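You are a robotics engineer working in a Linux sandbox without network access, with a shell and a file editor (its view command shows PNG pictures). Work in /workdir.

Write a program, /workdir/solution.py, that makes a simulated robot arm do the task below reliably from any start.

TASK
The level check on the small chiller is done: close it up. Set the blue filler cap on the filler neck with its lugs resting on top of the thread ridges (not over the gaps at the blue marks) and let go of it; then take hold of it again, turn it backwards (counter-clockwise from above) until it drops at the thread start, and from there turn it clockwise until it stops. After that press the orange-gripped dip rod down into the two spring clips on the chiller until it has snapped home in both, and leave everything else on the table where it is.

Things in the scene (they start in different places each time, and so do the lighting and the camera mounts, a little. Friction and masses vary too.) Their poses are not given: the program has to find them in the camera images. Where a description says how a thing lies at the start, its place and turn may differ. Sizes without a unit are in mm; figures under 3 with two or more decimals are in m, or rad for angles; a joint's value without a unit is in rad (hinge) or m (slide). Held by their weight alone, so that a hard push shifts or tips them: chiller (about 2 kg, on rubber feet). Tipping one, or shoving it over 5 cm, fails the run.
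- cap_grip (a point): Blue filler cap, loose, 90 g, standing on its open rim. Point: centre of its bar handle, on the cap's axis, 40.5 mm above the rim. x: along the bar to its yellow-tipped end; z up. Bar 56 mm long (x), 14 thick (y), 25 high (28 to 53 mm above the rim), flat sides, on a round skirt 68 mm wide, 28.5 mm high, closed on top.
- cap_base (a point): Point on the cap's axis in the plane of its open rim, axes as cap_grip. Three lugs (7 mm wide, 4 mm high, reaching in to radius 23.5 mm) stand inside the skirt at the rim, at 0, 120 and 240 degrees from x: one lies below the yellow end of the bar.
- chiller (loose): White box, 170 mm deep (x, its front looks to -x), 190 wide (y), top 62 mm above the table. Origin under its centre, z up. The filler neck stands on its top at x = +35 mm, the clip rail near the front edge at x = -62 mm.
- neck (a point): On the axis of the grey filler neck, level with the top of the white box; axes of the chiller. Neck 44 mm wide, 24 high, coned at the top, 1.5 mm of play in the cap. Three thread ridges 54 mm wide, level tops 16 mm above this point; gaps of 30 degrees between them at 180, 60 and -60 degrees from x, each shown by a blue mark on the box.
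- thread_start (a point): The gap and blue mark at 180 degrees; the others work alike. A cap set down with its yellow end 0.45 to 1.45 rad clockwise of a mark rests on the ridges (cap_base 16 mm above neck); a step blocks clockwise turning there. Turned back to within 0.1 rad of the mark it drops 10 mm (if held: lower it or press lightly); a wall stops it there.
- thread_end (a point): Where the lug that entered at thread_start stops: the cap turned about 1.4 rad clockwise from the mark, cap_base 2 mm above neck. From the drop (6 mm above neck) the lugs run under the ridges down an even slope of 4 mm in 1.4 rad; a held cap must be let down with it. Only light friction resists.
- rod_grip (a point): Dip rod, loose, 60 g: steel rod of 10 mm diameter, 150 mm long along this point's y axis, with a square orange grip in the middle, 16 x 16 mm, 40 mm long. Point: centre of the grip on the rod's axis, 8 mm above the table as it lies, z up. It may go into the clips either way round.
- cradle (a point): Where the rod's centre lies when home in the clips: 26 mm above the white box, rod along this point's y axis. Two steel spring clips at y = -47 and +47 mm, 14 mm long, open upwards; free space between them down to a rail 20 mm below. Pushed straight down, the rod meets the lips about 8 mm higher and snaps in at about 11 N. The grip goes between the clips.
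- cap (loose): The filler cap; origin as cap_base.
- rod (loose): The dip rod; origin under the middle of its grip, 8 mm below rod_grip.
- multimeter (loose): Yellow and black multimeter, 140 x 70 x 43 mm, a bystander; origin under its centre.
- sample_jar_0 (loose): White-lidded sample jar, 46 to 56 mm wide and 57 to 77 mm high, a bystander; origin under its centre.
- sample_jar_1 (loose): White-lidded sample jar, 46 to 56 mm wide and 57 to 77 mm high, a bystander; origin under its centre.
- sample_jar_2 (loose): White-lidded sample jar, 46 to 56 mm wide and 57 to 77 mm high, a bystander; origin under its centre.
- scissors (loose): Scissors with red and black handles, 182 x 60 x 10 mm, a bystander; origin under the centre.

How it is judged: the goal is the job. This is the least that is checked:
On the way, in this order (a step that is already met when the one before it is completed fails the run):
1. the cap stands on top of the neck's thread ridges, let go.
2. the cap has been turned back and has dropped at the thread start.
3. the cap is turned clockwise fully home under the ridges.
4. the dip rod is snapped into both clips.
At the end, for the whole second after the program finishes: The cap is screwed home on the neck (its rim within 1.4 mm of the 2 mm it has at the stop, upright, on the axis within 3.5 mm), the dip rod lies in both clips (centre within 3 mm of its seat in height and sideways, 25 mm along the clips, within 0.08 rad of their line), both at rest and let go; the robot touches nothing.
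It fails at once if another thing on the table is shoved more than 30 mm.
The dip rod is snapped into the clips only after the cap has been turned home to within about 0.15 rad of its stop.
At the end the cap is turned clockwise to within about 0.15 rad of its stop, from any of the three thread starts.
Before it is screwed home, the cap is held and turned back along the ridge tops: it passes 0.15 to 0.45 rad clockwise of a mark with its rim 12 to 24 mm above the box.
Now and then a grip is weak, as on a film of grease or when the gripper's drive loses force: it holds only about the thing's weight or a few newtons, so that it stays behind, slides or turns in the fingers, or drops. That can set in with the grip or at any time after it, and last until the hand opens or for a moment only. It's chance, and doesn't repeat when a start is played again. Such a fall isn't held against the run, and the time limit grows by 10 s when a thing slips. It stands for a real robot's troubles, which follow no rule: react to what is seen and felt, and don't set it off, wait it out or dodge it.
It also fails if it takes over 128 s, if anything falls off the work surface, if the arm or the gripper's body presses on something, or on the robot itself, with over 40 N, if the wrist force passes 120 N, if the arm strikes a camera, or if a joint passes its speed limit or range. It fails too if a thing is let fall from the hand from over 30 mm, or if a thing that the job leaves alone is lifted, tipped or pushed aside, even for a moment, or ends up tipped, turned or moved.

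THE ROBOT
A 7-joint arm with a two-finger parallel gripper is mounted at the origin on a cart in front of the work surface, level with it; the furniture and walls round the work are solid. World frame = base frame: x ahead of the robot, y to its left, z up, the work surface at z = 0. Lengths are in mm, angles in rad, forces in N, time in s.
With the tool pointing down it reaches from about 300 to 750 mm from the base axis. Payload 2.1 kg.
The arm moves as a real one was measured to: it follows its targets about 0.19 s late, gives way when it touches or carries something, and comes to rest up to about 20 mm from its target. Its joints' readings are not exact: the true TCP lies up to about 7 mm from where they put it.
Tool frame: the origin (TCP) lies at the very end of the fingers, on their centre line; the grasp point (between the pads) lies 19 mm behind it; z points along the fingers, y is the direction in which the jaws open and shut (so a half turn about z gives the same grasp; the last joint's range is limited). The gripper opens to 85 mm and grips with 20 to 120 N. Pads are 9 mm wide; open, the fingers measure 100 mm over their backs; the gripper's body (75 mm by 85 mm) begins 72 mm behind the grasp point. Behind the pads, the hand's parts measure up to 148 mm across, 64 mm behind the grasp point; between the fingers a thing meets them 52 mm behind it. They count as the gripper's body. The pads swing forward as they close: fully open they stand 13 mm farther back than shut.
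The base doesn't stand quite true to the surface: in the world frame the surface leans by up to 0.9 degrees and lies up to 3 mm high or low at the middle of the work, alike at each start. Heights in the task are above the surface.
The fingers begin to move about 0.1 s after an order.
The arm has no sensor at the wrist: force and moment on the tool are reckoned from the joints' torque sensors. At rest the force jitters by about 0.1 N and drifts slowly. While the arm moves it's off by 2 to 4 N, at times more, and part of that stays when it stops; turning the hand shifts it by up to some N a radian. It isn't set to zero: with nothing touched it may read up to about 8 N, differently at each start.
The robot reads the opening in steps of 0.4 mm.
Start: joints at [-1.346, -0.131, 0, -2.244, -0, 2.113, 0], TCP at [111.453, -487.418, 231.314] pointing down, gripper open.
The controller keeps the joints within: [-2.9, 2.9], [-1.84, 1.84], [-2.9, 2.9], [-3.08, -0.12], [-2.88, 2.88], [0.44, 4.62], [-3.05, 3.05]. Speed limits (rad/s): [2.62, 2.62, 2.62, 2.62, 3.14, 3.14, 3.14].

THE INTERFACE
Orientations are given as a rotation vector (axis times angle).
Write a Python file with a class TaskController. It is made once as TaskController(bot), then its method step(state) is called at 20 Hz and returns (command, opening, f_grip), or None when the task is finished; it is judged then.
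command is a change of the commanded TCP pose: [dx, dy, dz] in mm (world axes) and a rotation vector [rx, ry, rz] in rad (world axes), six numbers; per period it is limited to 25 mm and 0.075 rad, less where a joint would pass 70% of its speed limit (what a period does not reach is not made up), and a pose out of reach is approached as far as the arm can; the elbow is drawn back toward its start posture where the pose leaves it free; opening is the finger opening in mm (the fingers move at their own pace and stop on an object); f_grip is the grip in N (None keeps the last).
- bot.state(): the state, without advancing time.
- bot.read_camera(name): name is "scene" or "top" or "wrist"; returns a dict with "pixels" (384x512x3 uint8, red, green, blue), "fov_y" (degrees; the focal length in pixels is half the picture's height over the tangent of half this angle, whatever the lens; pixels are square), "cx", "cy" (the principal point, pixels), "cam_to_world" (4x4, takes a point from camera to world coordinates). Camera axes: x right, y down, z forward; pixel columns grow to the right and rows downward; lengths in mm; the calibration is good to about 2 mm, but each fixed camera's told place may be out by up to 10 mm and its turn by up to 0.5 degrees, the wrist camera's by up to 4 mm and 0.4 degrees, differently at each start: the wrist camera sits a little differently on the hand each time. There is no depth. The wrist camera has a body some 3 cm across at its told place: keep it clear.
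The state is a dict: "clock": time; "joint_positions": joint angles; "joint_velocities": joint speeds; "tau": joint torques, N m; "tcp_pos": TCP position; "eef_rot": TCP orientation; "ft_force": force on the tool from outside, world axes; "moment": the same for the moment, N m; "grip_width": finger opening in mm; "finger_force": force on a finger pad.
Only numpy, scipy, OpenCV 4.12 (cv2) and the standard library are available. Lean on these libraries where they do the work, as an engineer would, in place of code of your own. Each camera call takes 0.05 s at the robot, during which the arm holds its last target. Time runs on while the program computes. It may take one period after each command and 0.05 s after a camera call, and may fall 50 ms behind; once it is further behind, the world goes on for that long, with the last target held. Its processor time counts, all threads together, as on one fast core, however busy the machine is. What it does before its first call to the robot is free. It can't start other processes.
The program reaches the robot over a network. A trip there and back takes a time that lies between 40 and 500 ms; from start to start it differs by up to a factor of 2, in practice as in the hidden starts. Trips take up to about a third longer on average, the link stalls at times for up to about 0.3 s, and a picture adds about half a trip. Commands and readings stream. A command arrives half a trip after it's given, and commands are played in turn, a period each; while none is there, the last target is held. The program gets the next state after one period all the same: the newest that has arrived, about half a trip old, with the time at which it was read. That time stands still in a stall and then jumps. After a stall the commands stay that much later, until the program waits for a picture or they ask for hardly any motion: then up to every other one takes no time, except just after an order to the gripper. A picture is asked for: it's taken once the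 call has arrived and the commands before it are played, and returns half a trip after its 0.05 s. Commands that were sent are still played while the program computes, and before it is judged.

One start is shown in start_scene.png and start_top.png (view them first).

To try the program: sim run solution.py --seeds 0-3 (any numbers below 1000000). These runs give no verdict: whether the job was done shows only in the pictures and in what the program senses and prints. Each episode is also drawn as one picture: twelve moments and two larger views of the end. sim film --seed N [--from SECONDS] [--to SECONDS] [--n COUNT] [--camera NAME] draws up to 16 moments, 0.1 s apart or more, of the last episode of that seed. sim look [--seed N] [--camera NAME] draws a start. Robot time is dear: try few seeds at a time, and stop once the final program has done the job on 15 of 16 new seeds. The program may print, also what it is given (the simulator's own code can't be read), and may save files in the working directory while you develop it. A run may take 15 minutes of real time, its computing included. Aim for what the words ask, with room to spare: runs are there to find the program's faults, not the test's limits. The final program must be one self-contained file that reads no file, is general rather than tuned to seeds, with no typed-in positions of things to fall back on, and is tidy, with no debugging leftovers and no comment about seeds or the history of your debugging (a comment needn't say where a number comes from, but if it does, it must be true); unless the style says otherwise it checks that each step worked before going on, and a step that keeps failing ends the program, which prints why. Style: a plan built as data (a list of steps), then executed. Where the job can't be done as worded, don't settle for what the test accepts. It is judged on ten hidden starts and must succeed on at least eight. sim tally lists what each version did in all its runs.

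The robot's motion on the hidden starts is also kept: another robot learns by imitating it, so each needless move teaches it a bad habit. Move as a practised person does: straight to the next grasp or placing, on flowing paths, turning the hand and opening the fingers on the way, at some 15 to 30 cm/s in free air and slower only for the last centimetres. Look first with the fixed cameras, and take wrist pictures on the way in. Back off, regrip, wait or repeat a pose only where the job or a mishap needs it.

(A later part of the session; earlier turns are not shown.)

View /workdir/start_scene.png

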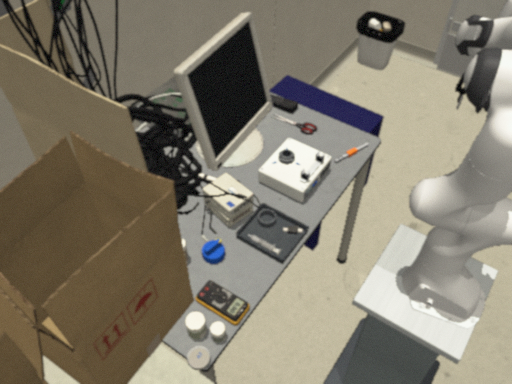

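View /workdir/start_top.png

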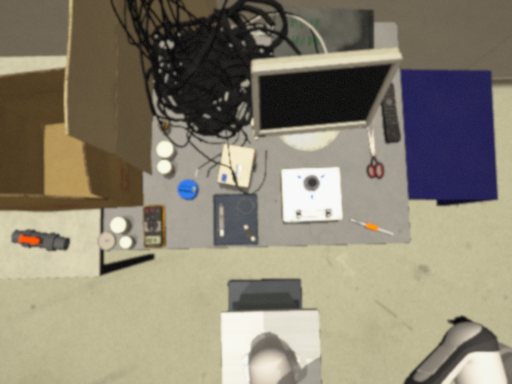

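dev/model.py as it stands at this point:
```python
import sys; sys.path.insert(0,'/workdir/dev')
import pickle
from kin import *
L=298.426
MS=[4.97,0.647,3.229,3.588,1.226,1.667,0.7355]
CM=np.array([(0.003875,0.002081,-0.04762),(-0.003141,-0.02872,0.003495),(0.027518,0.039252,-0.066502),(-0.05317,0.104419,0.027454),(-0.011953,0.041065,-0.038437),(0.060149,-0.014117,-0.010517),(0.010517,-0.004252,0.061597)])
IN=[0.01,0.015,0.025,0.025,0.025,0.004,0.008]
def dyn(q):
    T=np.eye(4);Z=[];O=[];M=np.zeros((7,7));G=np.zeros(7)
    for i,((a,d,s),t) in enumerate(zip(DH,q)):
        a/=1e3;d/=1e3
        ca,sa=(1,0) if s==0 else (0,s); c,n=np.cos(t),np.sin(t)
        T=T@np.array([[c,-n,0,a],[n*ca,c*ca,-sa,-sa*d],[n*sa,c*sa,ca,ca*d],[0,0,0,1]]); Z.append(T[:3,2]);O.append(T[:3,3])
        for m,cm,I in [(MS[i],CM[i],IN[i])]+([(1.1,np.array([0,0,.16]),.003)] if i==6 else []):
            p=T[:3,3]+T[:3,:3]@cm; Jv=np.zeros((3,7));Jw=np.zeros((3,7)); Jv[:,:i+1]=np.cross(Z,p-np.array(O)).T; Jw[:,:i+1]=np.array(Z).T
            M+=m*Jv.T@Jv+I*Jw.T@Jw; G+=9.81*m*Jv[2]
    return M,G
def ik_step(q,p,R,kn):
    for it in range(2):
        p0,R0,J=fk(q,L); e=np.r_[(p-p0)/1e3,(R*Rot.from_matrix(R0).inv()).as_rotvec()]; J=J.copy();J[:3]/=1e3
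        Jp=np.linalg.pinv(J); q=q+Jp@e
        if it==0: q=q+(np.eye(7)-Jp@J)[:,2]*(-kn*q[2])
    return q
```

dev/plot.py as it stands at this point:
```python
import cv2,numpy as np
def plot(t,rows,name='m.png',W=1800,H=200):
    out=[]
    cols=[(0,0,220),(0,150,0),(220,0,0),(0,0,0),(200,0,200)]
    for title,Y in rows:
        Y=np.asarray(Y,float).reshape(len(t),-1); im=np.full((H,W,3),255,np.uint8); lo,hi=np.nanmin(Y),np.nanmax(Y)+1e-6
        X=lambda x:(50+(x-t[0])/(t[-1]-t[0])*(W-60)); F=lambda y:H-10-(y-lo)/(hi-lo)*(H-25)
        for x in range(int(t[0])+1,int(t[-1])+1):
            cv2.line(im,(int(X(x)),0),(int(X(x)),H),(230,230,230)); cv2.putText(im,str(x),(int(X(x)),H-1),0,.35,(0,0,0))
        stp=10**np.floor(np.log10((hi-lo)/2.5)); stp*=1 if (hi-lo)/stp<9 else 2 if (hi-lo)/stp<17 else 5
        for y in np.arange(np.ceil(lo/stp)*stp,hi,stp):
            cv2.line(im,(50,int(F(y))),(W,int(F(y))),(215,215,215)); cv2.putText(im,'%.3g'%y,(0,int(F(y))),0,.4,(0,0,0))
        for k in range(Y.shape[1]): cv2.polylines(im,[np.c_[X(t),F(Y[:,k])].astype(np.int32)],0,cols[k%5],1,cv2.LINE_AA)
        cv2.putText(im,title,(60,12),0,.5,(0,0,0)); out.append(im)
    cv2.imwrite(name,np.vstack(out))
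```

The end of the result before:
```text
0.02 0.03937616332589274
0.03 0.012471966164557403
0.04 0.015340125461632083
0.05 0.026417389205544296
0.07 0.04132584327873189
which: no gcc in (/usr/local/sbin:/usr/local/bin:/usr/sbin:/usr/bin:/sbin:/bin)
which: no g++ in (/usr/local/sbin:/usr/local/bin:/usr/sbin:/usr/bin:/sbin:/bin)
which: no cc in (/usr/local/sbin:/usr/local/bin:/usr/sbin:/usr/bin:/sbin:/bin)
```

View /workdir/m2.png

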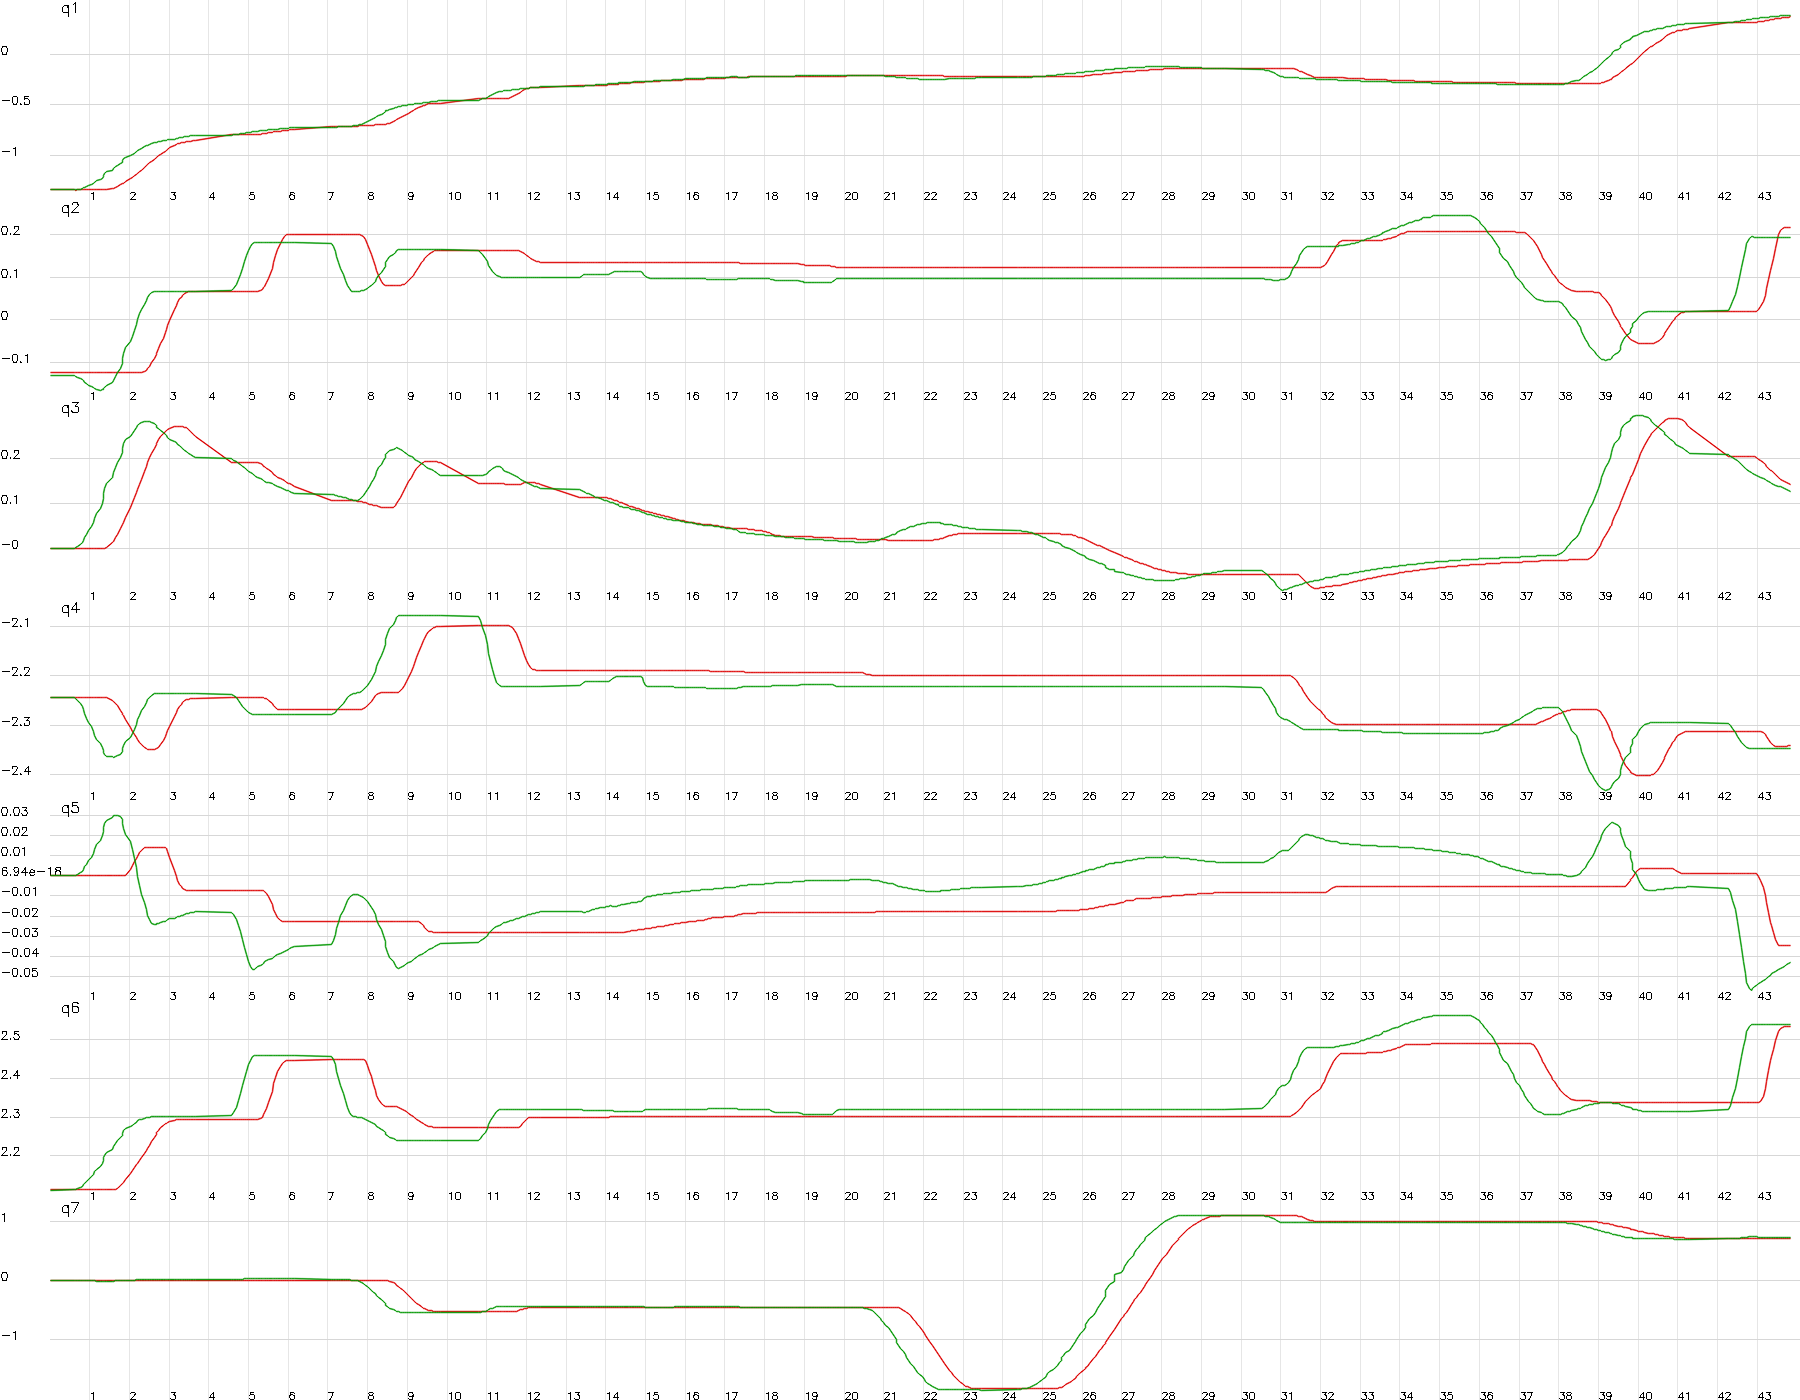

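```bash
cd /workdir/dev; cat > fit3.py <<'E'
from model import *
from plot import plot
np.set_printoptions(precision=3,suppress=True,linewidth=160)
log,pics=pickle.load(open('/workdir/dev/p1.pkl','rb'))
t=np.array([l[0]['clock'] for l in log]);Q=np.array([l[0]['joint_positions'] for l in log]);F=np.array([l[0]['ft_force'] for l in log])
q=Q0.copy();QD=[]
for l in log: q=ik_step(q,l[1],down(l[2]),.034);QD.append(q)
QD=np.array(QD)
cuts=[p[2] for p in pics if p[2]<len(log)]+[len(log)]
seg=np.zeros(len(t),int);tp=np.zeros(len(t))
for i,(a,b) in enumerate(zip(cuts[:-1],cuts[1:])):
    seg[a:b]=i; k=np.arange(b-a)*.05; tp[a:b]=np.median(t[a:b]-k)+k
tp[0]=tp[1]-.05
ns=seg.max()+1
dt=.01;T=np.arange(0,t[-1],dt);Qi=np.array([np.interp(T,t,Q[:,i]) for i in range(7)]).T
Fc=np.where((F[:,2:]>4),F-[0,-1.5,-.5],0);Fi=np.array([np.interp(T,t,Fc[:,i]) for i in range(3)]).T
Js=[];Ms=[];Gs=[]
for q in Qi[::5]:
    J=fk(q,L)[2].copy();J[:3]/=1e3;Js.append(J);M,G=dyn(q);Ms.append(M);Gs.append(G)
names=['kq','kx','kr','dq','dx','dr','arm','f','b','pay','ms','d']
x0=dict(kq=[1],kx=[.75],kr=[1],dq=[1],dx=[1],dr=[1],arm=[.2],f=[.5,1.2,.5,1.2,.7,1,.35],b=[0,-1.,0,.5,0,0,0],pay=[0],ms=[1],d=[.5]*ns)
sz=np.cumsum([0]+[len(x0[n]) for n in names]);X0=np.concatenate([x0[n] for n in names]).astype(float)
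Kq=np.array([40,30,50,25,35,25,10.]);Dq=np.array([4,6,5,5,3,2,1.])
def sim(X):
    P={n:X[:,sz[i]:sz[i+1]] for i,n in enumerate(names)};B=len(X)
    qd=np.array([[np.interp(T,np.maximum.accumulate(tp+P['d'][b][seg]),QD[:,i]) for i in range(7)] for b in range(B)]).transpose(2,0,1)
    q=np.tile(Q[0],(B,1));v=np.zeros((B,7));out=[];I=np.eye(7);fr=np.zeros((B,7))
    for k in range(len(T)):
        if k%5==0:
            J=Js[k//5];A=J[:3].T@J[:3];R=J[3:].T@J[3:];e=lambda n:P[n][:,:,None]
            K=e('kq')*np.diag(Kq)+e('kx')*1000*A+e('kr')*15*R;D=e('dq')*np.diag(Dq)+e('dx')*37*A+e('dr')*2*R
            M=e('ms')*Ms[k//5]+e('arm')*I;H=M+dt*D;W=np.linalg.inv(H);Wd=np.einsum('bii->bi',W)
        tau=np.einsum('bij,bj->bi',K,qd[k]-q)-P['b']-P['pay']*J[2]*10+J[:3].T@Fi[k]
        v=np.einsum('bij,bj->bi',W,np.einsum('bij,bj->bi',M,v)+dt*(tau+fr))
        for it in range(2):
          for i in range(7):
            n=np.clip(fr[:,i]-v[:,i]/Wd[:,i]/dt,-P['f'][:,i],P['f'][:,i]);v=v+W[:,:,i]*((n-fr[:,i])*dt)[:,None];fr[:,i]=n
        q=q+dt*v;out.append(q)
    return np.array(out)[np.minimum((t/dt).round().astype(int),len(T)-1)]
Jt=np.array(Js)[np.minimum((t/dt/5).round().astype(int),len(Js)-1)]
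V=np.array([l[0]['joint_velocities'] for l in log]);sp=np.linalg.norm(np.einsum('nij,nj->ni',Jt,V)*[1000,1000,1000,100,100,100],axis=1);w=1/(1+sp/40)
def res(X):
    e=sim(X)-Q[:,None];x=np.einsum('nij,nbj->nbi',Jt,e)*[1000,1000,1000,100,100,100]
    return x,(np.concatenate([x,e*40],2)*w[:,None,None]).transpose(1,0,2).reshape(len(X),-1)
X=X0.copy();X[sz[8]:sz[9]]=0;X[sz[9]]=.3;X0=X.copy()
for it in range(9):
    h=.015;r=res(np.vstack([X,X+h*np.eye(len(X))]))[1];Jr=(r[1:]-r[0]).T/h
    C=[X-np.linalg.solve(Jr.T@Jr+l*np.eye(len(X)),Jr.T@r[0]) for l in (1,10,100,300,1e3,1e4,1e5)]
    C=np.array(C);C[:,:sz[8]]=np.maximum(C[:,:sz[8]],.01)
    c=(res(C)[1]**2).mean(1);X=C[np.nanargmin(c)];print(it,np.sqrt(np.nanmin(c)))
for i,n in enumerate(names):print(n,X[sz[i]:sz[i+1]])
x=res(X[None])[0][:,0]
plot(t,[('pos err',np.clip(x[:,:3],-5,5)),('rot',np.clip(x[:,3:],-3,3))],'/workdir/m.png',H=300)
E
time python3 fit3.py
```

View /workdir/m.png

```text
0 0.5535066803355032
1 0.2884282093279173
2 0.2749461278181833
3 0.2726997686792649
4 0.27245329676574337
5 0.27244034349199775
6 0.2724389623043286
7 0.2724358975584502
8 0.27243154754673116
kq [1.377]
kx [0.447]
kr [1.753]
dq [1.41]
dx [1.361]
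dr [1.992]
arm [0.085]
f [0.678 1.327 0.721 0.917 1.479 1.377 0.773]
b [-0.053 -4.37   0.502  2.596  0.038  0.408  0.129]
pay [-0.369]
ms [1.612]
d [0.637 0.608 0.631 0.612 0.668 0.658 0.648 0.605]

real	0m12.709s
user	0m13.077s
sys	0m0.144s
```

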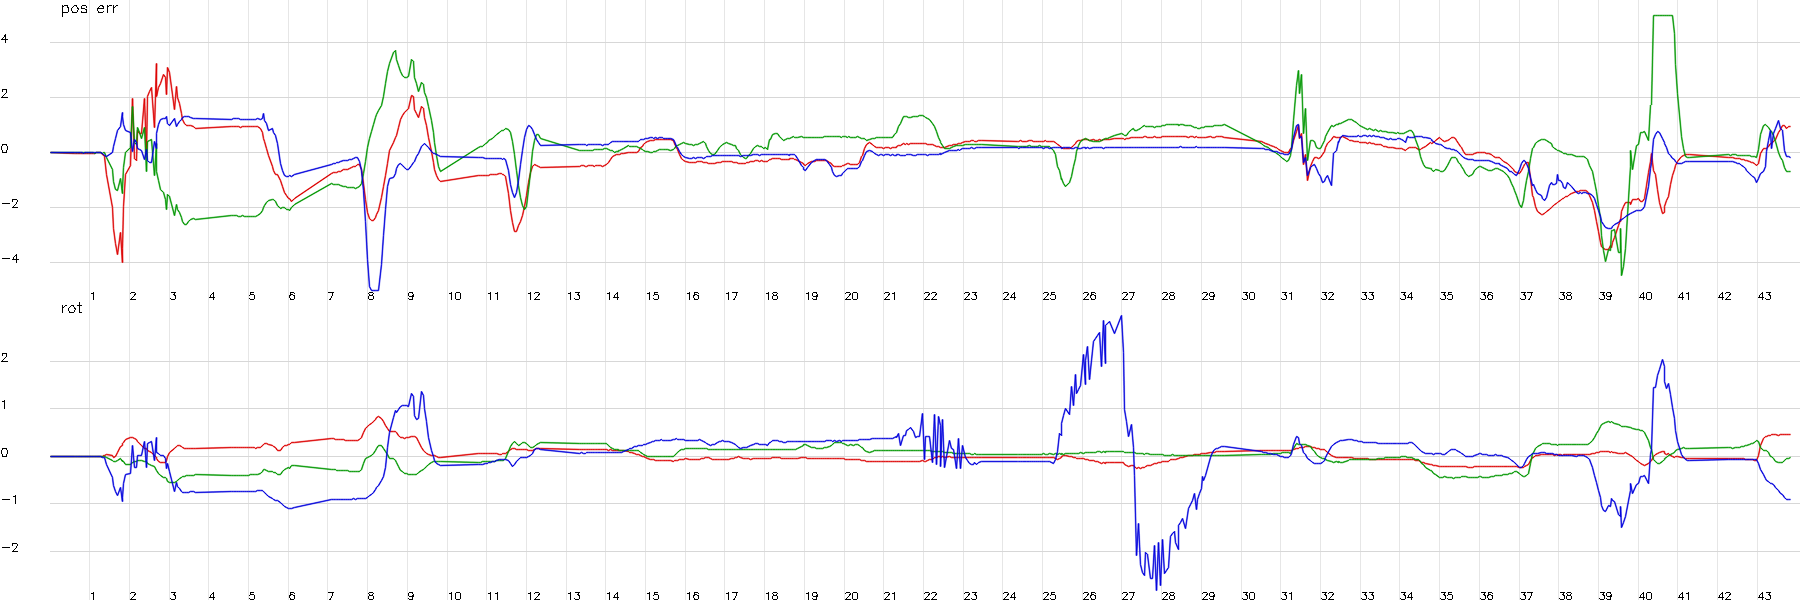

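```bash
cd /workdir; for s in 2 3 20 23; do sim look --seed $s --camera wrist; done; python3 - <<'E'
import pickle,cv2,numpy as np,glob
log,pics=pickle.load(open('dev/p1.pkl','rb'))
I={p[0]:p[1]['pixels'][...,::-1] for p in pics}
def c(im,x,y,w=120,h=120,k=4): return cv2.resize(im[y:y+h,x:x+w],None,fx=k,fy=k,interpolation=cv2.INTER_CUBIC)
a=np.hstack([c(I['cap150'],165,160),c(I['cap85'],160,180),c(I['neckside'],35,0),c(I['rod60'],175,180)])
b=np.hstack([c(I['neck'],160,140),c(I['neck'],85,50),c(I['cap150'],320,100),c(I['cap150'],392,115)])
ws=[cv2.imread(f'pics/look_{i}.png') for i in (9,27,28,29,30)]+[pickle.load(open(sorted(glob.glob('dev/p0_*.pkl'))[0],'rb'))['wrist']['pixels'][...,::-1]]
ws=[np.hstack([c(w,105,220,80,80),c(w,295,220,80,80)]) for w in ws]
cv2.imwrite('m.png',np.vstack([a,b,np.hstack(ws[:3]),np.hstack(ws[3:])]))
E
```

View /workdir/m.png

```text
picture: /workdir/pics/look_27.png
picture: /workdir/pics/look_28.png
picture: /workdir/pics/look_29.png
picture: /workdir/pics/look_30.png
```

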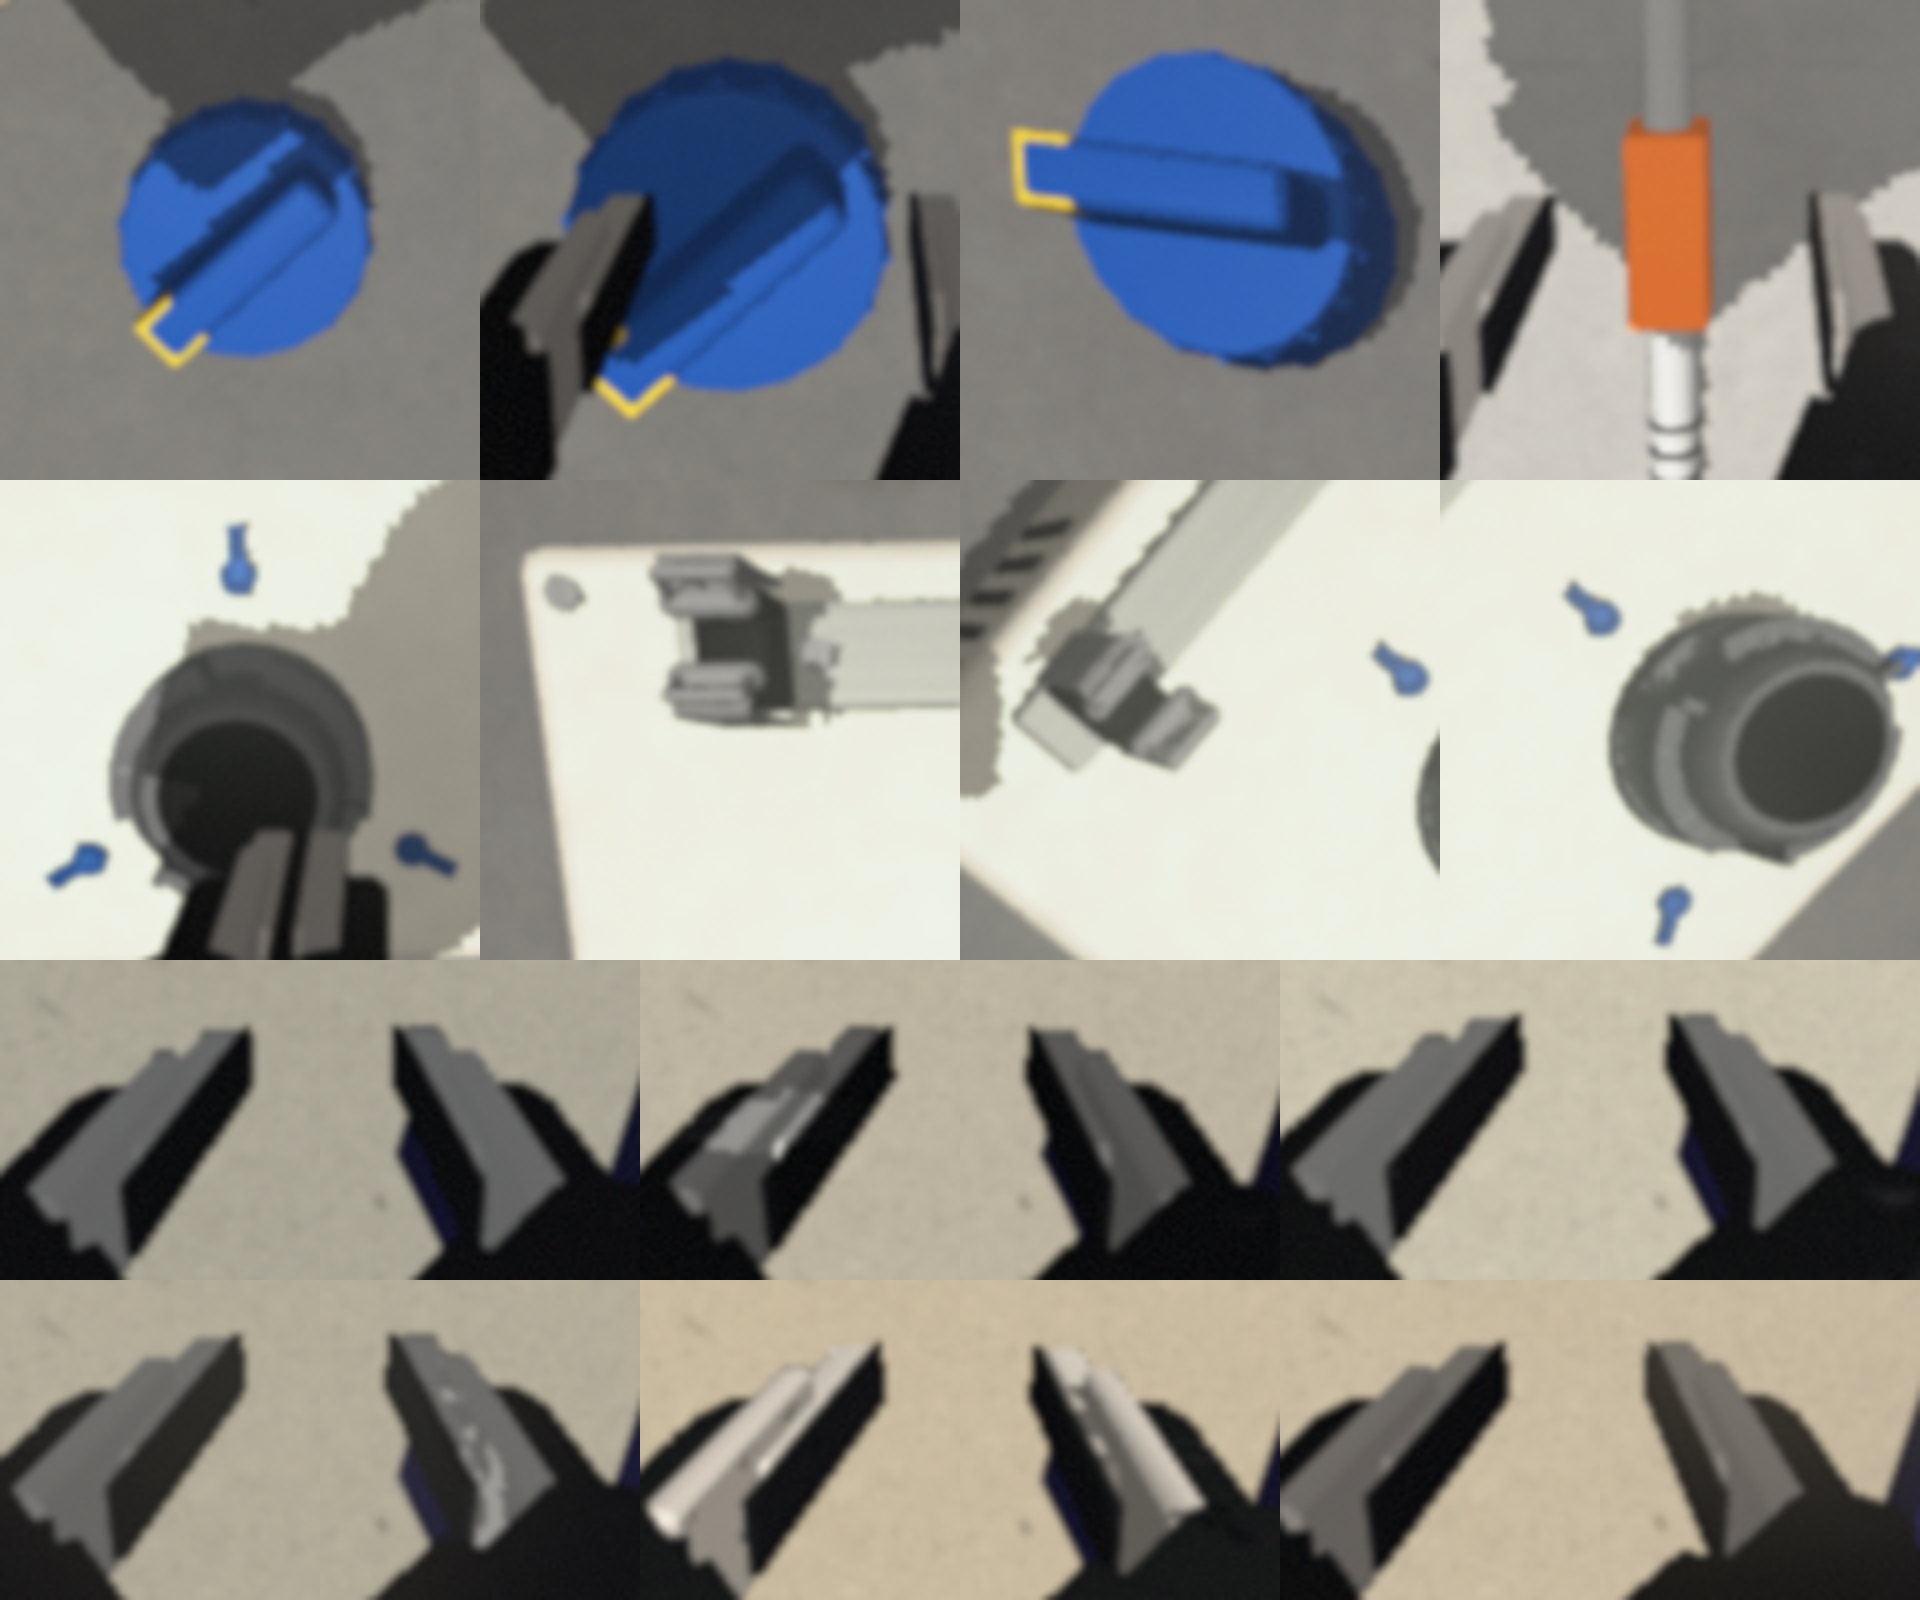

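```bash
cd /workdir; cat > dev/a_vision.py <<'E'
"""Close up the chiller: screw on the filler cap, then clip in the dip rod.

The job is the list PLAN at the end of the file. Lengths are in mm, angles in rad, forces in N.
"""
from collections import Counter, deque
from itertools import product
from typing import Callable, NamedTuple

import cv2
import numpy as np
from scipy.ndimage import map_coordinates, uniform_filter1d
from scipy.optimize import least_squares
from scipy.spatial.transform import Rotation

cv2.setNumThreads(1)

# ---------------------------------------------------------------- the parts

BOX_HALF = np.array([85.0, 95.0])
BOX_HEIGHT = 62.0
NECK = np.array([35.0, 0.0, 0.0])           # chiller frame, origin in the middle of the box top
CRADLE = np.array([-62.0, 0.0, 26.0])
MARKS = np.radians([180.0, 60.0, -60.0])
MARK_RADIUS = 44.0
NECK_HEIGHT = 24.0
RIM_ON_RIDGES, RIM_DROPPED, RIM_HOME = 16.0, 6.0, 2.0
THREAD_TURN = 1.4
SKIRT_RADIUS, SKIRT_HEIGHT, BAR_TOP, BAR_WIDTH = 34.0, 28.5, 53.0, 14.0
GRIP_HALF, GRIP_HALF_LENGTH, SHAFT_RADIUS = 8.0, 20.0, 5.0
LIP_HEIGHT = 8.0
PAD_HALF_WIDTH, OPEN_PAD_SETBACK = 4.5, 13.0

UP = np.array([0.0, 0.0, 1.0])


# ---------------------------------------------------------------- geometry

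def wrap(angle, period=2 * np.pi):
    return (angle + period / 2) % period - period / 2


def spin(yaw):
    return Rotation.from_euler("z", yaw).as_matrix()


def heading(vector):
    return np.arctan2(vector[1], vector[0])


class Pose(NamedTuple):
    R: np.ndarray
    p: np.ndarray

    def __matmul__(self, other):
        return Pose(self.R @ other.R, self.world(other.p))

    def inverse(self):
        return Pose(self.R.T, -self.R.T @ self.p)

    def world(self, points):
        return np.asarray(points) @ self.R.T + self.p

    def local(self, points):
        return (np.asarray(points) - self.p) @ self.R

    @property
    def yaw(self):
        return heading(self.R[:, 0])


def box_corners(xs, ys, zs):
    return np.array(list(product(xs, ys, zs)), float)


# ---------------------------------------------------------------- vision

class View:
    """A picture with its camera model."""

    def __init__(self, shot):
        self.rgb = shot["pixels"]
        self.focal = self.rgb.shape[0] / 2 / np.tan(np.radians(shot["fov_y"]) / 2)
        self.centre = np.array([shot["cx"], shot["cy"]])
        matrix = np.asarray(shot["cam_to_world"])
        self.camera = Pose(matrix[:3, :3], matrix[:3, 3])
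        self.hsv = cv2.cvtColor(self.rgb, cv2.COLOR_RGB2HSV)
        self.red, self.green, self.blue = cv2.split(self.rgb.astype(np.float32))

    def project(self, points):
        q = self.camera.local(points)
        return q[..., :2] / q[..., 2:] * self.focal + self.centre

    def on_plane(self, pixels, z):
        """Where the rays through these pixels meet the level plane at height z."""
        slopes = (np.asarray(pixels, float) - self.centre) / self.focal
        rays = np.c_[slopes, np.ones(len(slopes))] @ self.camera.R.T
        return self.camera.p + rays * (z - self.camera.p[2]) / rays[:, 2:]


def sample(image, pixels, order=1):
    return map_coordinates(image, [pixels[..., 1], pixels[..., 0]], order=order, mode="nearest")


def blobs(mask, least):
    count, labels, stats, _ = cv2.connectedComponentsWithStats(mask)
    return [np.argwhere(labels == i)[:, ::-1] for i in range(1, count) if stats[i, cv2.CC_STAT_AREA] >= least]


def footprint(points):
    """Centre, length, width and heading of the smallest rectangle round the points."""
    centre, (a, b), degrees = cv2.minAreaRect(points[:, :2].astype(np.float32))
    return np.array(centre), max(a, b), min(a, b), np.radians(degrees) + (np.pi / 2 if b > a else 0.0)


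def best_match(candidates, tolerance):
    """The pose of the least misfit among the (misfit, pose) pairs that the arm can reach."""
    near = [c for c in candidates if c[0] < tolerance and c[1].p[0] > 250 and np.hypot(*c[1].p[:2]) < 760]
    return min(near, key=lambda c: c[0])[1] if near else None


def spot_chiller(view):
    """Rough pose of the white box top; the neck, its darkest patch, tells back from front."""
    whiteness = view.rgb.min(axis=2)
    found = []
    for level in range(90, 250, 10):
        mask = cv2.morphologyEx((whiteness > level).astype(np.uint8), cv2.MORPH_OPEN, np.ones((3, 3)))
        for contour in cv2.findContours(mask, cv2.RETR_LIST, cv2.CHAIN_APPROX_SIMPLE)[0]:
            if cv2.contourArea(contour) < 1000:
                continue
            hull = view.on_plane(cv2.convexHull(contour)[:, 0], BOX_HEIGHT)
            centre, length, width, along = footprint(hull)
            filled = cv2.contourArea(hull[:, :2].astype(np.float32)) / (length * width)
            misfit = abs(length - 2 * BOX_HALF[1]) + abs(width - 2 * BOX_HALF[0]) + 100 * (1 - filled)
            poses = [Pose(spin(along + side), np.r_[centre, BOX_HEIGHT]) for side in (np.pi / 2, -np.pi / 2)]
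            necks = view.project([pose.world(NECK + NECK_HEIGHT / 2 * UP) for pose in poses])
            found.append((misfit, poses[np.argmin(sample(whiteness, necks))]))
    return best_match(found, 40)


def spot_cap(view, floor):
    """Rough pose of the cap, taken to stand at height floor."""
    found = []
    for pixels in blobs(cv2.inRange(view.hsv, (98, 130, 50), (116, 255, 255)), 100):
        centre, length, width, _ = footprint(view.on_plane(pixels, floor + SKIRT_HEIGHT))
        misfit = abs(length - 2 * SKIRT_RADIUS) + abs(width - 2 * SKIRT_RADIUS)
        found.append((misfit, Pose(np.eye(3), np.r_[centre, floor])))
    cap = best_match(found, 35)
    if cap is None:
        return None
    turns = np.linspace(-np.pi, np.pi, 72, endpoint=False)
    tips = cap.world(np.c_[23 * np.cos(turns), 23 * np.sin(turns), np.full(72, BAR_TOP)])
    inside = np.linalg.norm(view.project(tips) - view.project(cap.world(SKIRT_HEIGHT * UP)), axis=1)
    warmth = sample((view.red + view.green) / (view.blue + 20), view.project(tips)) - 0.02 * inside
    return Pose(spin(turns[np.argmax(uniform_filter1d(warmth, 5, mode="wrap"))]), cap.p)


def spot_rod(view, floor):
    """Rough pose of the rod (x along it), taken to lie at height floor."""
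    found = []
    for pixels in blobs(cv2.inRange(view.hsv, (4, 130, 110), (27, 255, 255)), 20):
        points = view.on_plane(pixels, floor + 1.5 * GRIP_HALF)[:, :2]
        centre = points.mean(axis=0)
        _, spreads, axes = np.linalg.svd(points - centre, full_matrices=False)
        length, width = spreads * np.sqrt(12 / len(points))
        misfit = abs(length - 2 * GRIP_HALF_LENGTH) + 2 * abs(width - 2 * GRIP_HALF - 1)
        pose = Pose(spin(heading(axes[0])), np.r_[centre, floor + GRIP_HALF])
        # The yellow case of the multimeter has black beside it; the grip has not.
        beside = view.project(pose.world(box_corners((-12, 0, 12), (-17, 17), (0,))))
        dark = sample(view.hsv[..., 2], beside) < 0.35 * np.median(sample(view.hsv[..., 2], pixels))
        found.append((misfit + 3 * dark.sum(), pose))
    return best_match(found, 25)


class Solid(NamedTuple):
    """A convex shape, and the part of its outline that can be trusted to show."""
    corners: np.ndarray
    shows: Callable = lambda points: np.ones(len(points), bool)


def outline(view, solids, pose):
    """Points on the solids' outlines as the camera sees them, with their outward normals in the picture."""
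    all_points, all_normals = [], []
    for solid in solids:
        pixels = view.project(pose.world(solid.corners))
        ring = cv2.convexHull(pixels.astype(np.float32), returnPoints=False)[:, 0]
        for a, b in zip(ring, np.roll(ring, -1)):
            side = pixels[b] - pixels[a]
            length = np.linalg.norm(side)
            count = int(np.clip(length / 2, 1, 40))
            points = solid.corners[a] + np.outer((np.arange(count) + 0.5) / count, solid.corners[b] - solid.corners[a])
            points = points[solid.shows(points)]
            all_points.append(points)
            all_normals.append(np.tile([side[1], -side[0]] / length, (len(points), 1)))
    return np.vstack(all_points), np.vstack(all_normals)


def fit_outline(view, field, solids, guess, spread, search, contrast):
    """Refine a pose until the solids' outline lies where field falls off outwards.

    spread holds the doubt in the guess along and about its own axes; search is in pixels.
    Returns the pose and the share of the outline that was found in the picture.
    """
    def moved(x):
        return guess @ Pose(Rotation.from_rotvec(x[3:]).as_matrix(), x[:3])

    points, normals = outline(view, solids, guess)
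    steps = np.arange(-search, search + 1, 2.0)
    shifts = np.array(list(product(steps, steps)))
    places = view.project(guess.world(points)) + shifts[:, None]
    soft = cv2.GaussianBlur(field, (0, 0), 1.5)
    fall = sample(soft, places - 3 * normals, 0) - sample(soft, places + 3 * normals, 0)
    shift = shifts[np.argmax(np.clip(fall, 0, 3 * contrast).sum(axis=1))]

    x, spread = np.zeros(6), np.asarray(spread, float)
    for reach in (7.0, 4.0, 2.5, 2.0):
        points, normals = outline(view, solids, moved(x))
        pixels = view.project(moved(x).world(points)) + shift
        shift = 0.0
        offsets = np.arange(-reach, reach + 0.01, 0.125)
        places = pixels[:, None] + offsets[:, None] * normals[:, None]
        fall = sample(field, places - normals[:, None]) - sample(field, places + normals[:, None])
        peak = uniform_filter1d(fall, 7, axis=1).argmax(axis=1)
        seen = (fall.max(axis=1) > contrast) & (peak > 0) & (peak < len(offsets) - 1)
        if seen.sum() < 8:
            return guess, 0.0
        edges, scale = places[seen, peak[seen]], reach / 4

        def gaps(x):
            return ((view.project(moved(x).world(points[seen])) - edges) * normals[seen]).sum(axis=1)

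        def residuals(x):
            gap = gaps(x) / scale
            return np.r_[np.sign(gap) * np.sqrt(np.log1p(gap ** 2)) / 2, x / spread]

        x = least_squares(residuals, x, x_scale=spread, max_nfev=12, ftol=1e-4).x
    return moved(x), np.sum(np.abs(gaps(x)) < 1.0) / len(points)


_RING = np.linspace(0, 2 * np.pi, 90, endpoint=False)
CAP_SOLIDS = [Solid(np.array([(SKIRT_RADIUS * np.cos(a), SKIRT_RADIUS * np.sin(a), z)
                              for a in _RING for z in (0.0, SKIRT_HEIGHT)]))]
BOX_SOLIDS = [Solid(box_corners(BOX_HALF[0] * np.array([-1, 1]), BOX_HALF[1] * np.array([-1, 1]), (-3.0,)))]
_ALONG, _ACROSS = (-GRIP_HALF_LENGTH, GRIP_HALF_LENGTH), (-GRIP_HALF, GRIP_HALF)
ROD_SOLIDS = [
    Solid(box_corners(_ALONG, _ACROSS, _ACROSS), lambda points: np.abs(points[:, 0]) < GRIP_HALF_LENGTH - 2),
    # At the grip's ends the shaft hides all but the strip above it.
    Solid(box_corners(_ALONG, _ACROSS, (SHAFT_RADIUS, GRIP_HALF)), lambda points: np.abs(points[:, 1]) < 4),
]


def measure_chiller(view, guess):
    """Pose of the chiller from the edges of its top, confirmed by a blue mark; None if it is not there."""
    chiller, share = fit_outline(view, view.red, BOX_SOLIDS, guess, (20, 20, 10, 0.01, 0.01, 0.1), 26, 15)
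    marks = chiller.world(NECK + MARK_RADIUS * np.c_[np.cos(MARKS), np.sin(MARKS), np.zeros(3)])
    blueness = sample((view.blue - view.red) / (view.blue + 10), view.project(marks))
    return chiller if share > 0.25 and blueness.max() > 0.15 else None


def measure_cap(view, guess):
    """Pose of the upright cap from its skirt and its yellow tip; None if it is not there."""
    cap, share = fit_outline(view, view.blue - view.red, CAP_SOLIDS, guess, (20, 20, 20, 0.01, 0.01, 0.01), 26, 12)
    yellow = np.argwhere(cv2.inRange(view.hsv, (18, 100, 70), (36, 255, 255)))[:, ::-1]
    tip = cap.local(view.on_plane(yellow, cap.p[2] + BAR_TOP - 1))
    tip = tip[np.abs(np.hypot(tip[:, 0], tip[:, 1]) - 24) < 9]
    if share < 0.3 or len(tip) < 8:
        return None
    return Pose(cap.R @ spin(heading(tip.mean(axis=0))), cap.p)


def measure_rod(view, guess):
    """Pose of the rod from its orange grip; None if it is not there."""
    rod, share = fit_outline(view, view.red - view.blue, ROD_SOLIDS, guess, (20, 20, 20, 0.01, 0.02, 0.3), 26, 25)
    return rod if share > 0.5 else None


def measure_pads(view, hand, opening):
    """Pose of the wide-open hand as its own camera sees the black faces of the pads; None if it doesn't."""
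    tip = -OPEN_PAD_SETBACK
    faces = [Solid(box_corners((-PAD_HALF_WIDTH, PAD_HALF_WIDTH), (y,), (tip, tip - 22)),
                   lambda points: points[:, 2] > tip - 21) for y in (-opening / 2, opening / 2)]
    seen, share = fit_outline(view, -view.green, faces, hand, (5, 5, 5, 0.004, 0.004, 0.004), 12, 20)
    return seen if share > 0.4 else None

E
cat > dev/tv.py <<'E'
from a_vision import *
import a_vision as A
import pickle,glob,time
np.set_printoptions(precision=3,suppress=True,linewidth=160)
def show(v,solids,pose,k=4,half=None):
    im=cv2.resize(v.rgb[...,::-1],None,fx=k,fy=k,interpolation=cv2.INTER_CUBIC)
    for u in v.project(pose.world(outline(v,solids,pose)[0])): cv2.circle(im,tuple(((u+.5)*k-.5).round().astype(int)),1,(0,255,0),-1)
    return im
def desc(P): return None if P is None else np.r_[P.p,P.R[:2,2],P.yaw]
if __name__=='__main__':
    ps=[pickle.load(open(f,'rb')) for f in sorted(glob.glob('p0_*.pkl'))]
    d=ps[0]['top']; tiles=[]
    for i in list(range(1,9))+list(range(11,27)):
        d=dict(d);d['pixels']=cv2.imread(f'../pics/look_{i}.png')[...,::-1].copy(); v=View(d);t0=time.time()
        c=spot_cap(v,0);r=spot_rod(v,0);b=spot_chiller(v)
        print(i,desc(c)[[0,1,5]],desc(r)[[0,1,5]],desc(b)[[0,1,5]],round(time.time()-t0,3))
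        im=cv2.resize(d['pixels'][...,::-1],None,fx=6,fy=6,interpolation=cv2.INTER_CUBIC);u=((v.project(c.world([[0,0,53],[40,0,53]]))+.5)*6).astype(int)
        cv2.circle(im,tuple(u[1]),4,(0,0,255),-1);tiles.append(im[u[0,1]-100:u[0,1]+100,u[0,0]-100:u[0,0]+100])
    cv2.imwrite('../m.png',np.vstack([np.hstack(tiles[i:i+8]) for i in (0,8,16)]))
    st=ps[0]['st'];hand=Pose(Rotation.from_rotvec(st['eef_rot']).as_matrix(),st['tcp_pos'])
    for i in (9,27,28,29,30,0):
        d=dict(ps[0]['wrist'])
        if i: d['pixels']=cv2.imread(f'../pics/look_{i}.png')[...,::-1].copy()
        v=View(d);s=measure_pads(v,hand,85.4);e=hand.inverse()@s;print(i,e.p,Rotation.from_matrix(e.R).as_rotvec())
    told=hand.inverse()@v.camera; true=s.inverse()@v.camera
    log,pics=pickle.load(open('p1.pkl','rb'))
    v=View(pics[0][1]);c=spot_cap(v,0);r=spot_rod(v,0);b=spot_chiller(v);print(desc(c),desc(r),desc(b))
    for tag,sh,_ in pics[1:]:
        v=View(sh);v.camera=v.camera@told.inverse()@true;t0=time.time()
        if 'rod' in tag: print(tag,desc(measure_rod(v,r)))
        else:
            print(tag,'box',desc(measure_chiller(v,b)))
            if 'rot' not in tag: print(tag,'cap',desc(measure_cap(v,c)))
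        print(round(time.time()-t0,3))
E
cd dev; OMP_NUM_THREADS=1 python3 tv.py
```

View /workdir/m.png

```text
1 [ 548.59  -321.61     2.443] [522.188 206.054   2.983] [ 471.38  -138.938   -0.311] 0.025
2 [ 436.656 -302.713   -1.658] [445.922 257.817   2.962] [ 494.778 -110.608    0.27 ] 0.021
3 [495.493 239.245  -0.96 ] [ 394.413 -378.202   -1.813] [ 519.911 -194.803    0.133] 0.019
4 [ 401.557 -363.391    2.705] [509.003 279.219   1.156] [ 472.463 -155.417    0.05 ] 0.019
5 [393.322 244.4    -2.443] [ 499.913 -356.726   -1.539] [ 428.002 -120.91     0.285] 0.019
6 [ 372.043 -391.411   -2.618] [530.626 246.524  -2.765] [452.452 -96.054   0.075] 0.019
7 [572.006 241.819  -3.142] [ 495.375 -391.367   -3.095] [ 526.017 -238.691   -0.104] 0.017
8 [431.455 395.324  -0.873] [ 463.917 -335.132    1.026] [ 471.502 -128.813    0.251] 0.019
11 [426.793 278.55   -1.047] [ 419.659 -314.804    2.226] [ 486.134 -143.248    0.188] 0.02
12 [535.645 214.51    1.047] [ 463.503 -339.523    1.842] [ 493.113 -141.426    0.013] 0.019
13 [ 406.059 -296.953    1.047] [487.518 290.848  -3.014] [ 532.135 -122.794   -0.199] 0.021
14 [360.449 239.647   1.484] [ 390.781 -318.741    3.122] [ 430.792 -145.679   -0.309] 0.022
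15 [ 392.46  -247.751   -0.698] [556.806 235.999   2.46 ] [ 512.693 -114.212   -0.238] 0.02
16 [ 439.179 -425.061    3.054] [550.33  239.49   -3.114] [ 531.68  -164.154    0.267] 0.021
17 [421.94  276.969  -1.745] [ 482.763 -360.477    2.683] [ 448.577 -186.384    0.231] 0.023
18 [422.8   238.31   -1.396] [ 432.578 -404.682   -2.169] [ 456.958 -163.536   -0.283] 0.019
19 [416.553 248.027  -0.262] [ 439.622 -338.037   -2.461] [ 461.645 -125.063    0.128] 0.019
20 [496.887 275.936  -1.222] [ 436.909 -359.966    2.266] [ 480.781 -185.553   -0.178] 0.017
21 [450.251 241.238  -2.094] [ 476.151 -443.64     3.134] [ 462.433 -245.005    0.027] 0.019
22 [ 518.514 -305.541    0.873] [505.372 267.908   2.553] [ 502.099 -103.164   -0.211] 0.02
23 [466.409 283.911  -1.833] [ 471.255 -383.033    2.937] [ 454.707 -226.651    0.019] 0.019
24 [466.572 280.292   1.92 ] [ 440.139 -331.064    2.455] [ 481.062 -164.231   -0.286] 0.018
25 [510.978 284.453  -2.356] [ 415.78  -345.243    2.289] [ 464.081 -122.796    0.059] 0.019
26 [ 484.086 -281.881    0.524] [440.819 280.761   2.992] [ 460.251 -117.727   -0.269] 0.018
9 [ 1.305 -2.515 -2.011] [-0.001  0.    -0.001]
27 [ 1.926 -1.98  -0.354] [-0.  0. -0.]
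28 [-0.895 -1.379 -2.465] [-0.001  0.    -0.001]
29 [-0.727 -1.36  -1.972] [-0.  0. -0.]
30 [ 0.247 -1.775 -3.763] [-0.  0.  0.]
0 [ 1.09   1.522 -0.968] [-0.001 -0.    -0.001]
[ 436.876 -301.814    0.       0.      -0.      -1.658] [445.922 257.817   8.      0.      0.      2.962] [ 494.746 -110.502   62.       0.       0.       0.27 ]
cap150 box [ 499.23  -126.403   58.206    0.002    0.011    0.308]
cap150 cap [ 451.186 -331.101  -10.567    0.002    0.003   -1.428]
0.051
cap85 box [ 498.965 -124.305   61.57     0.003   -0.004    0.309]
cap85 cap [ 451.39  -328.537   -6.585    0.       0.002   -1.245]
0.051
neckside box [ 505.258 -130.305   60.459    0.005    0.011    0.306]
neckside cap [ 454.317 -337.439   -8.501    0.001    0.001   -1.415]
0.048
neck box [ 508.266 -128.88    62.569    0.002    0.014    0.307]
neck cap None
0.052
neckrot box [ 506.468 -127.451   61.947    0.002    0.01     0.306]
0.023
neckrot2 box [ 506.227 -130.318   63.492   -0.005    0.013    0.306]
0.023
rod150 [462.216 244.161   7.269   0.      0.      2.981]
0.014
rod60 [462.242 245.65    1.442  -0.004   0.005   2.982]
0.015
```

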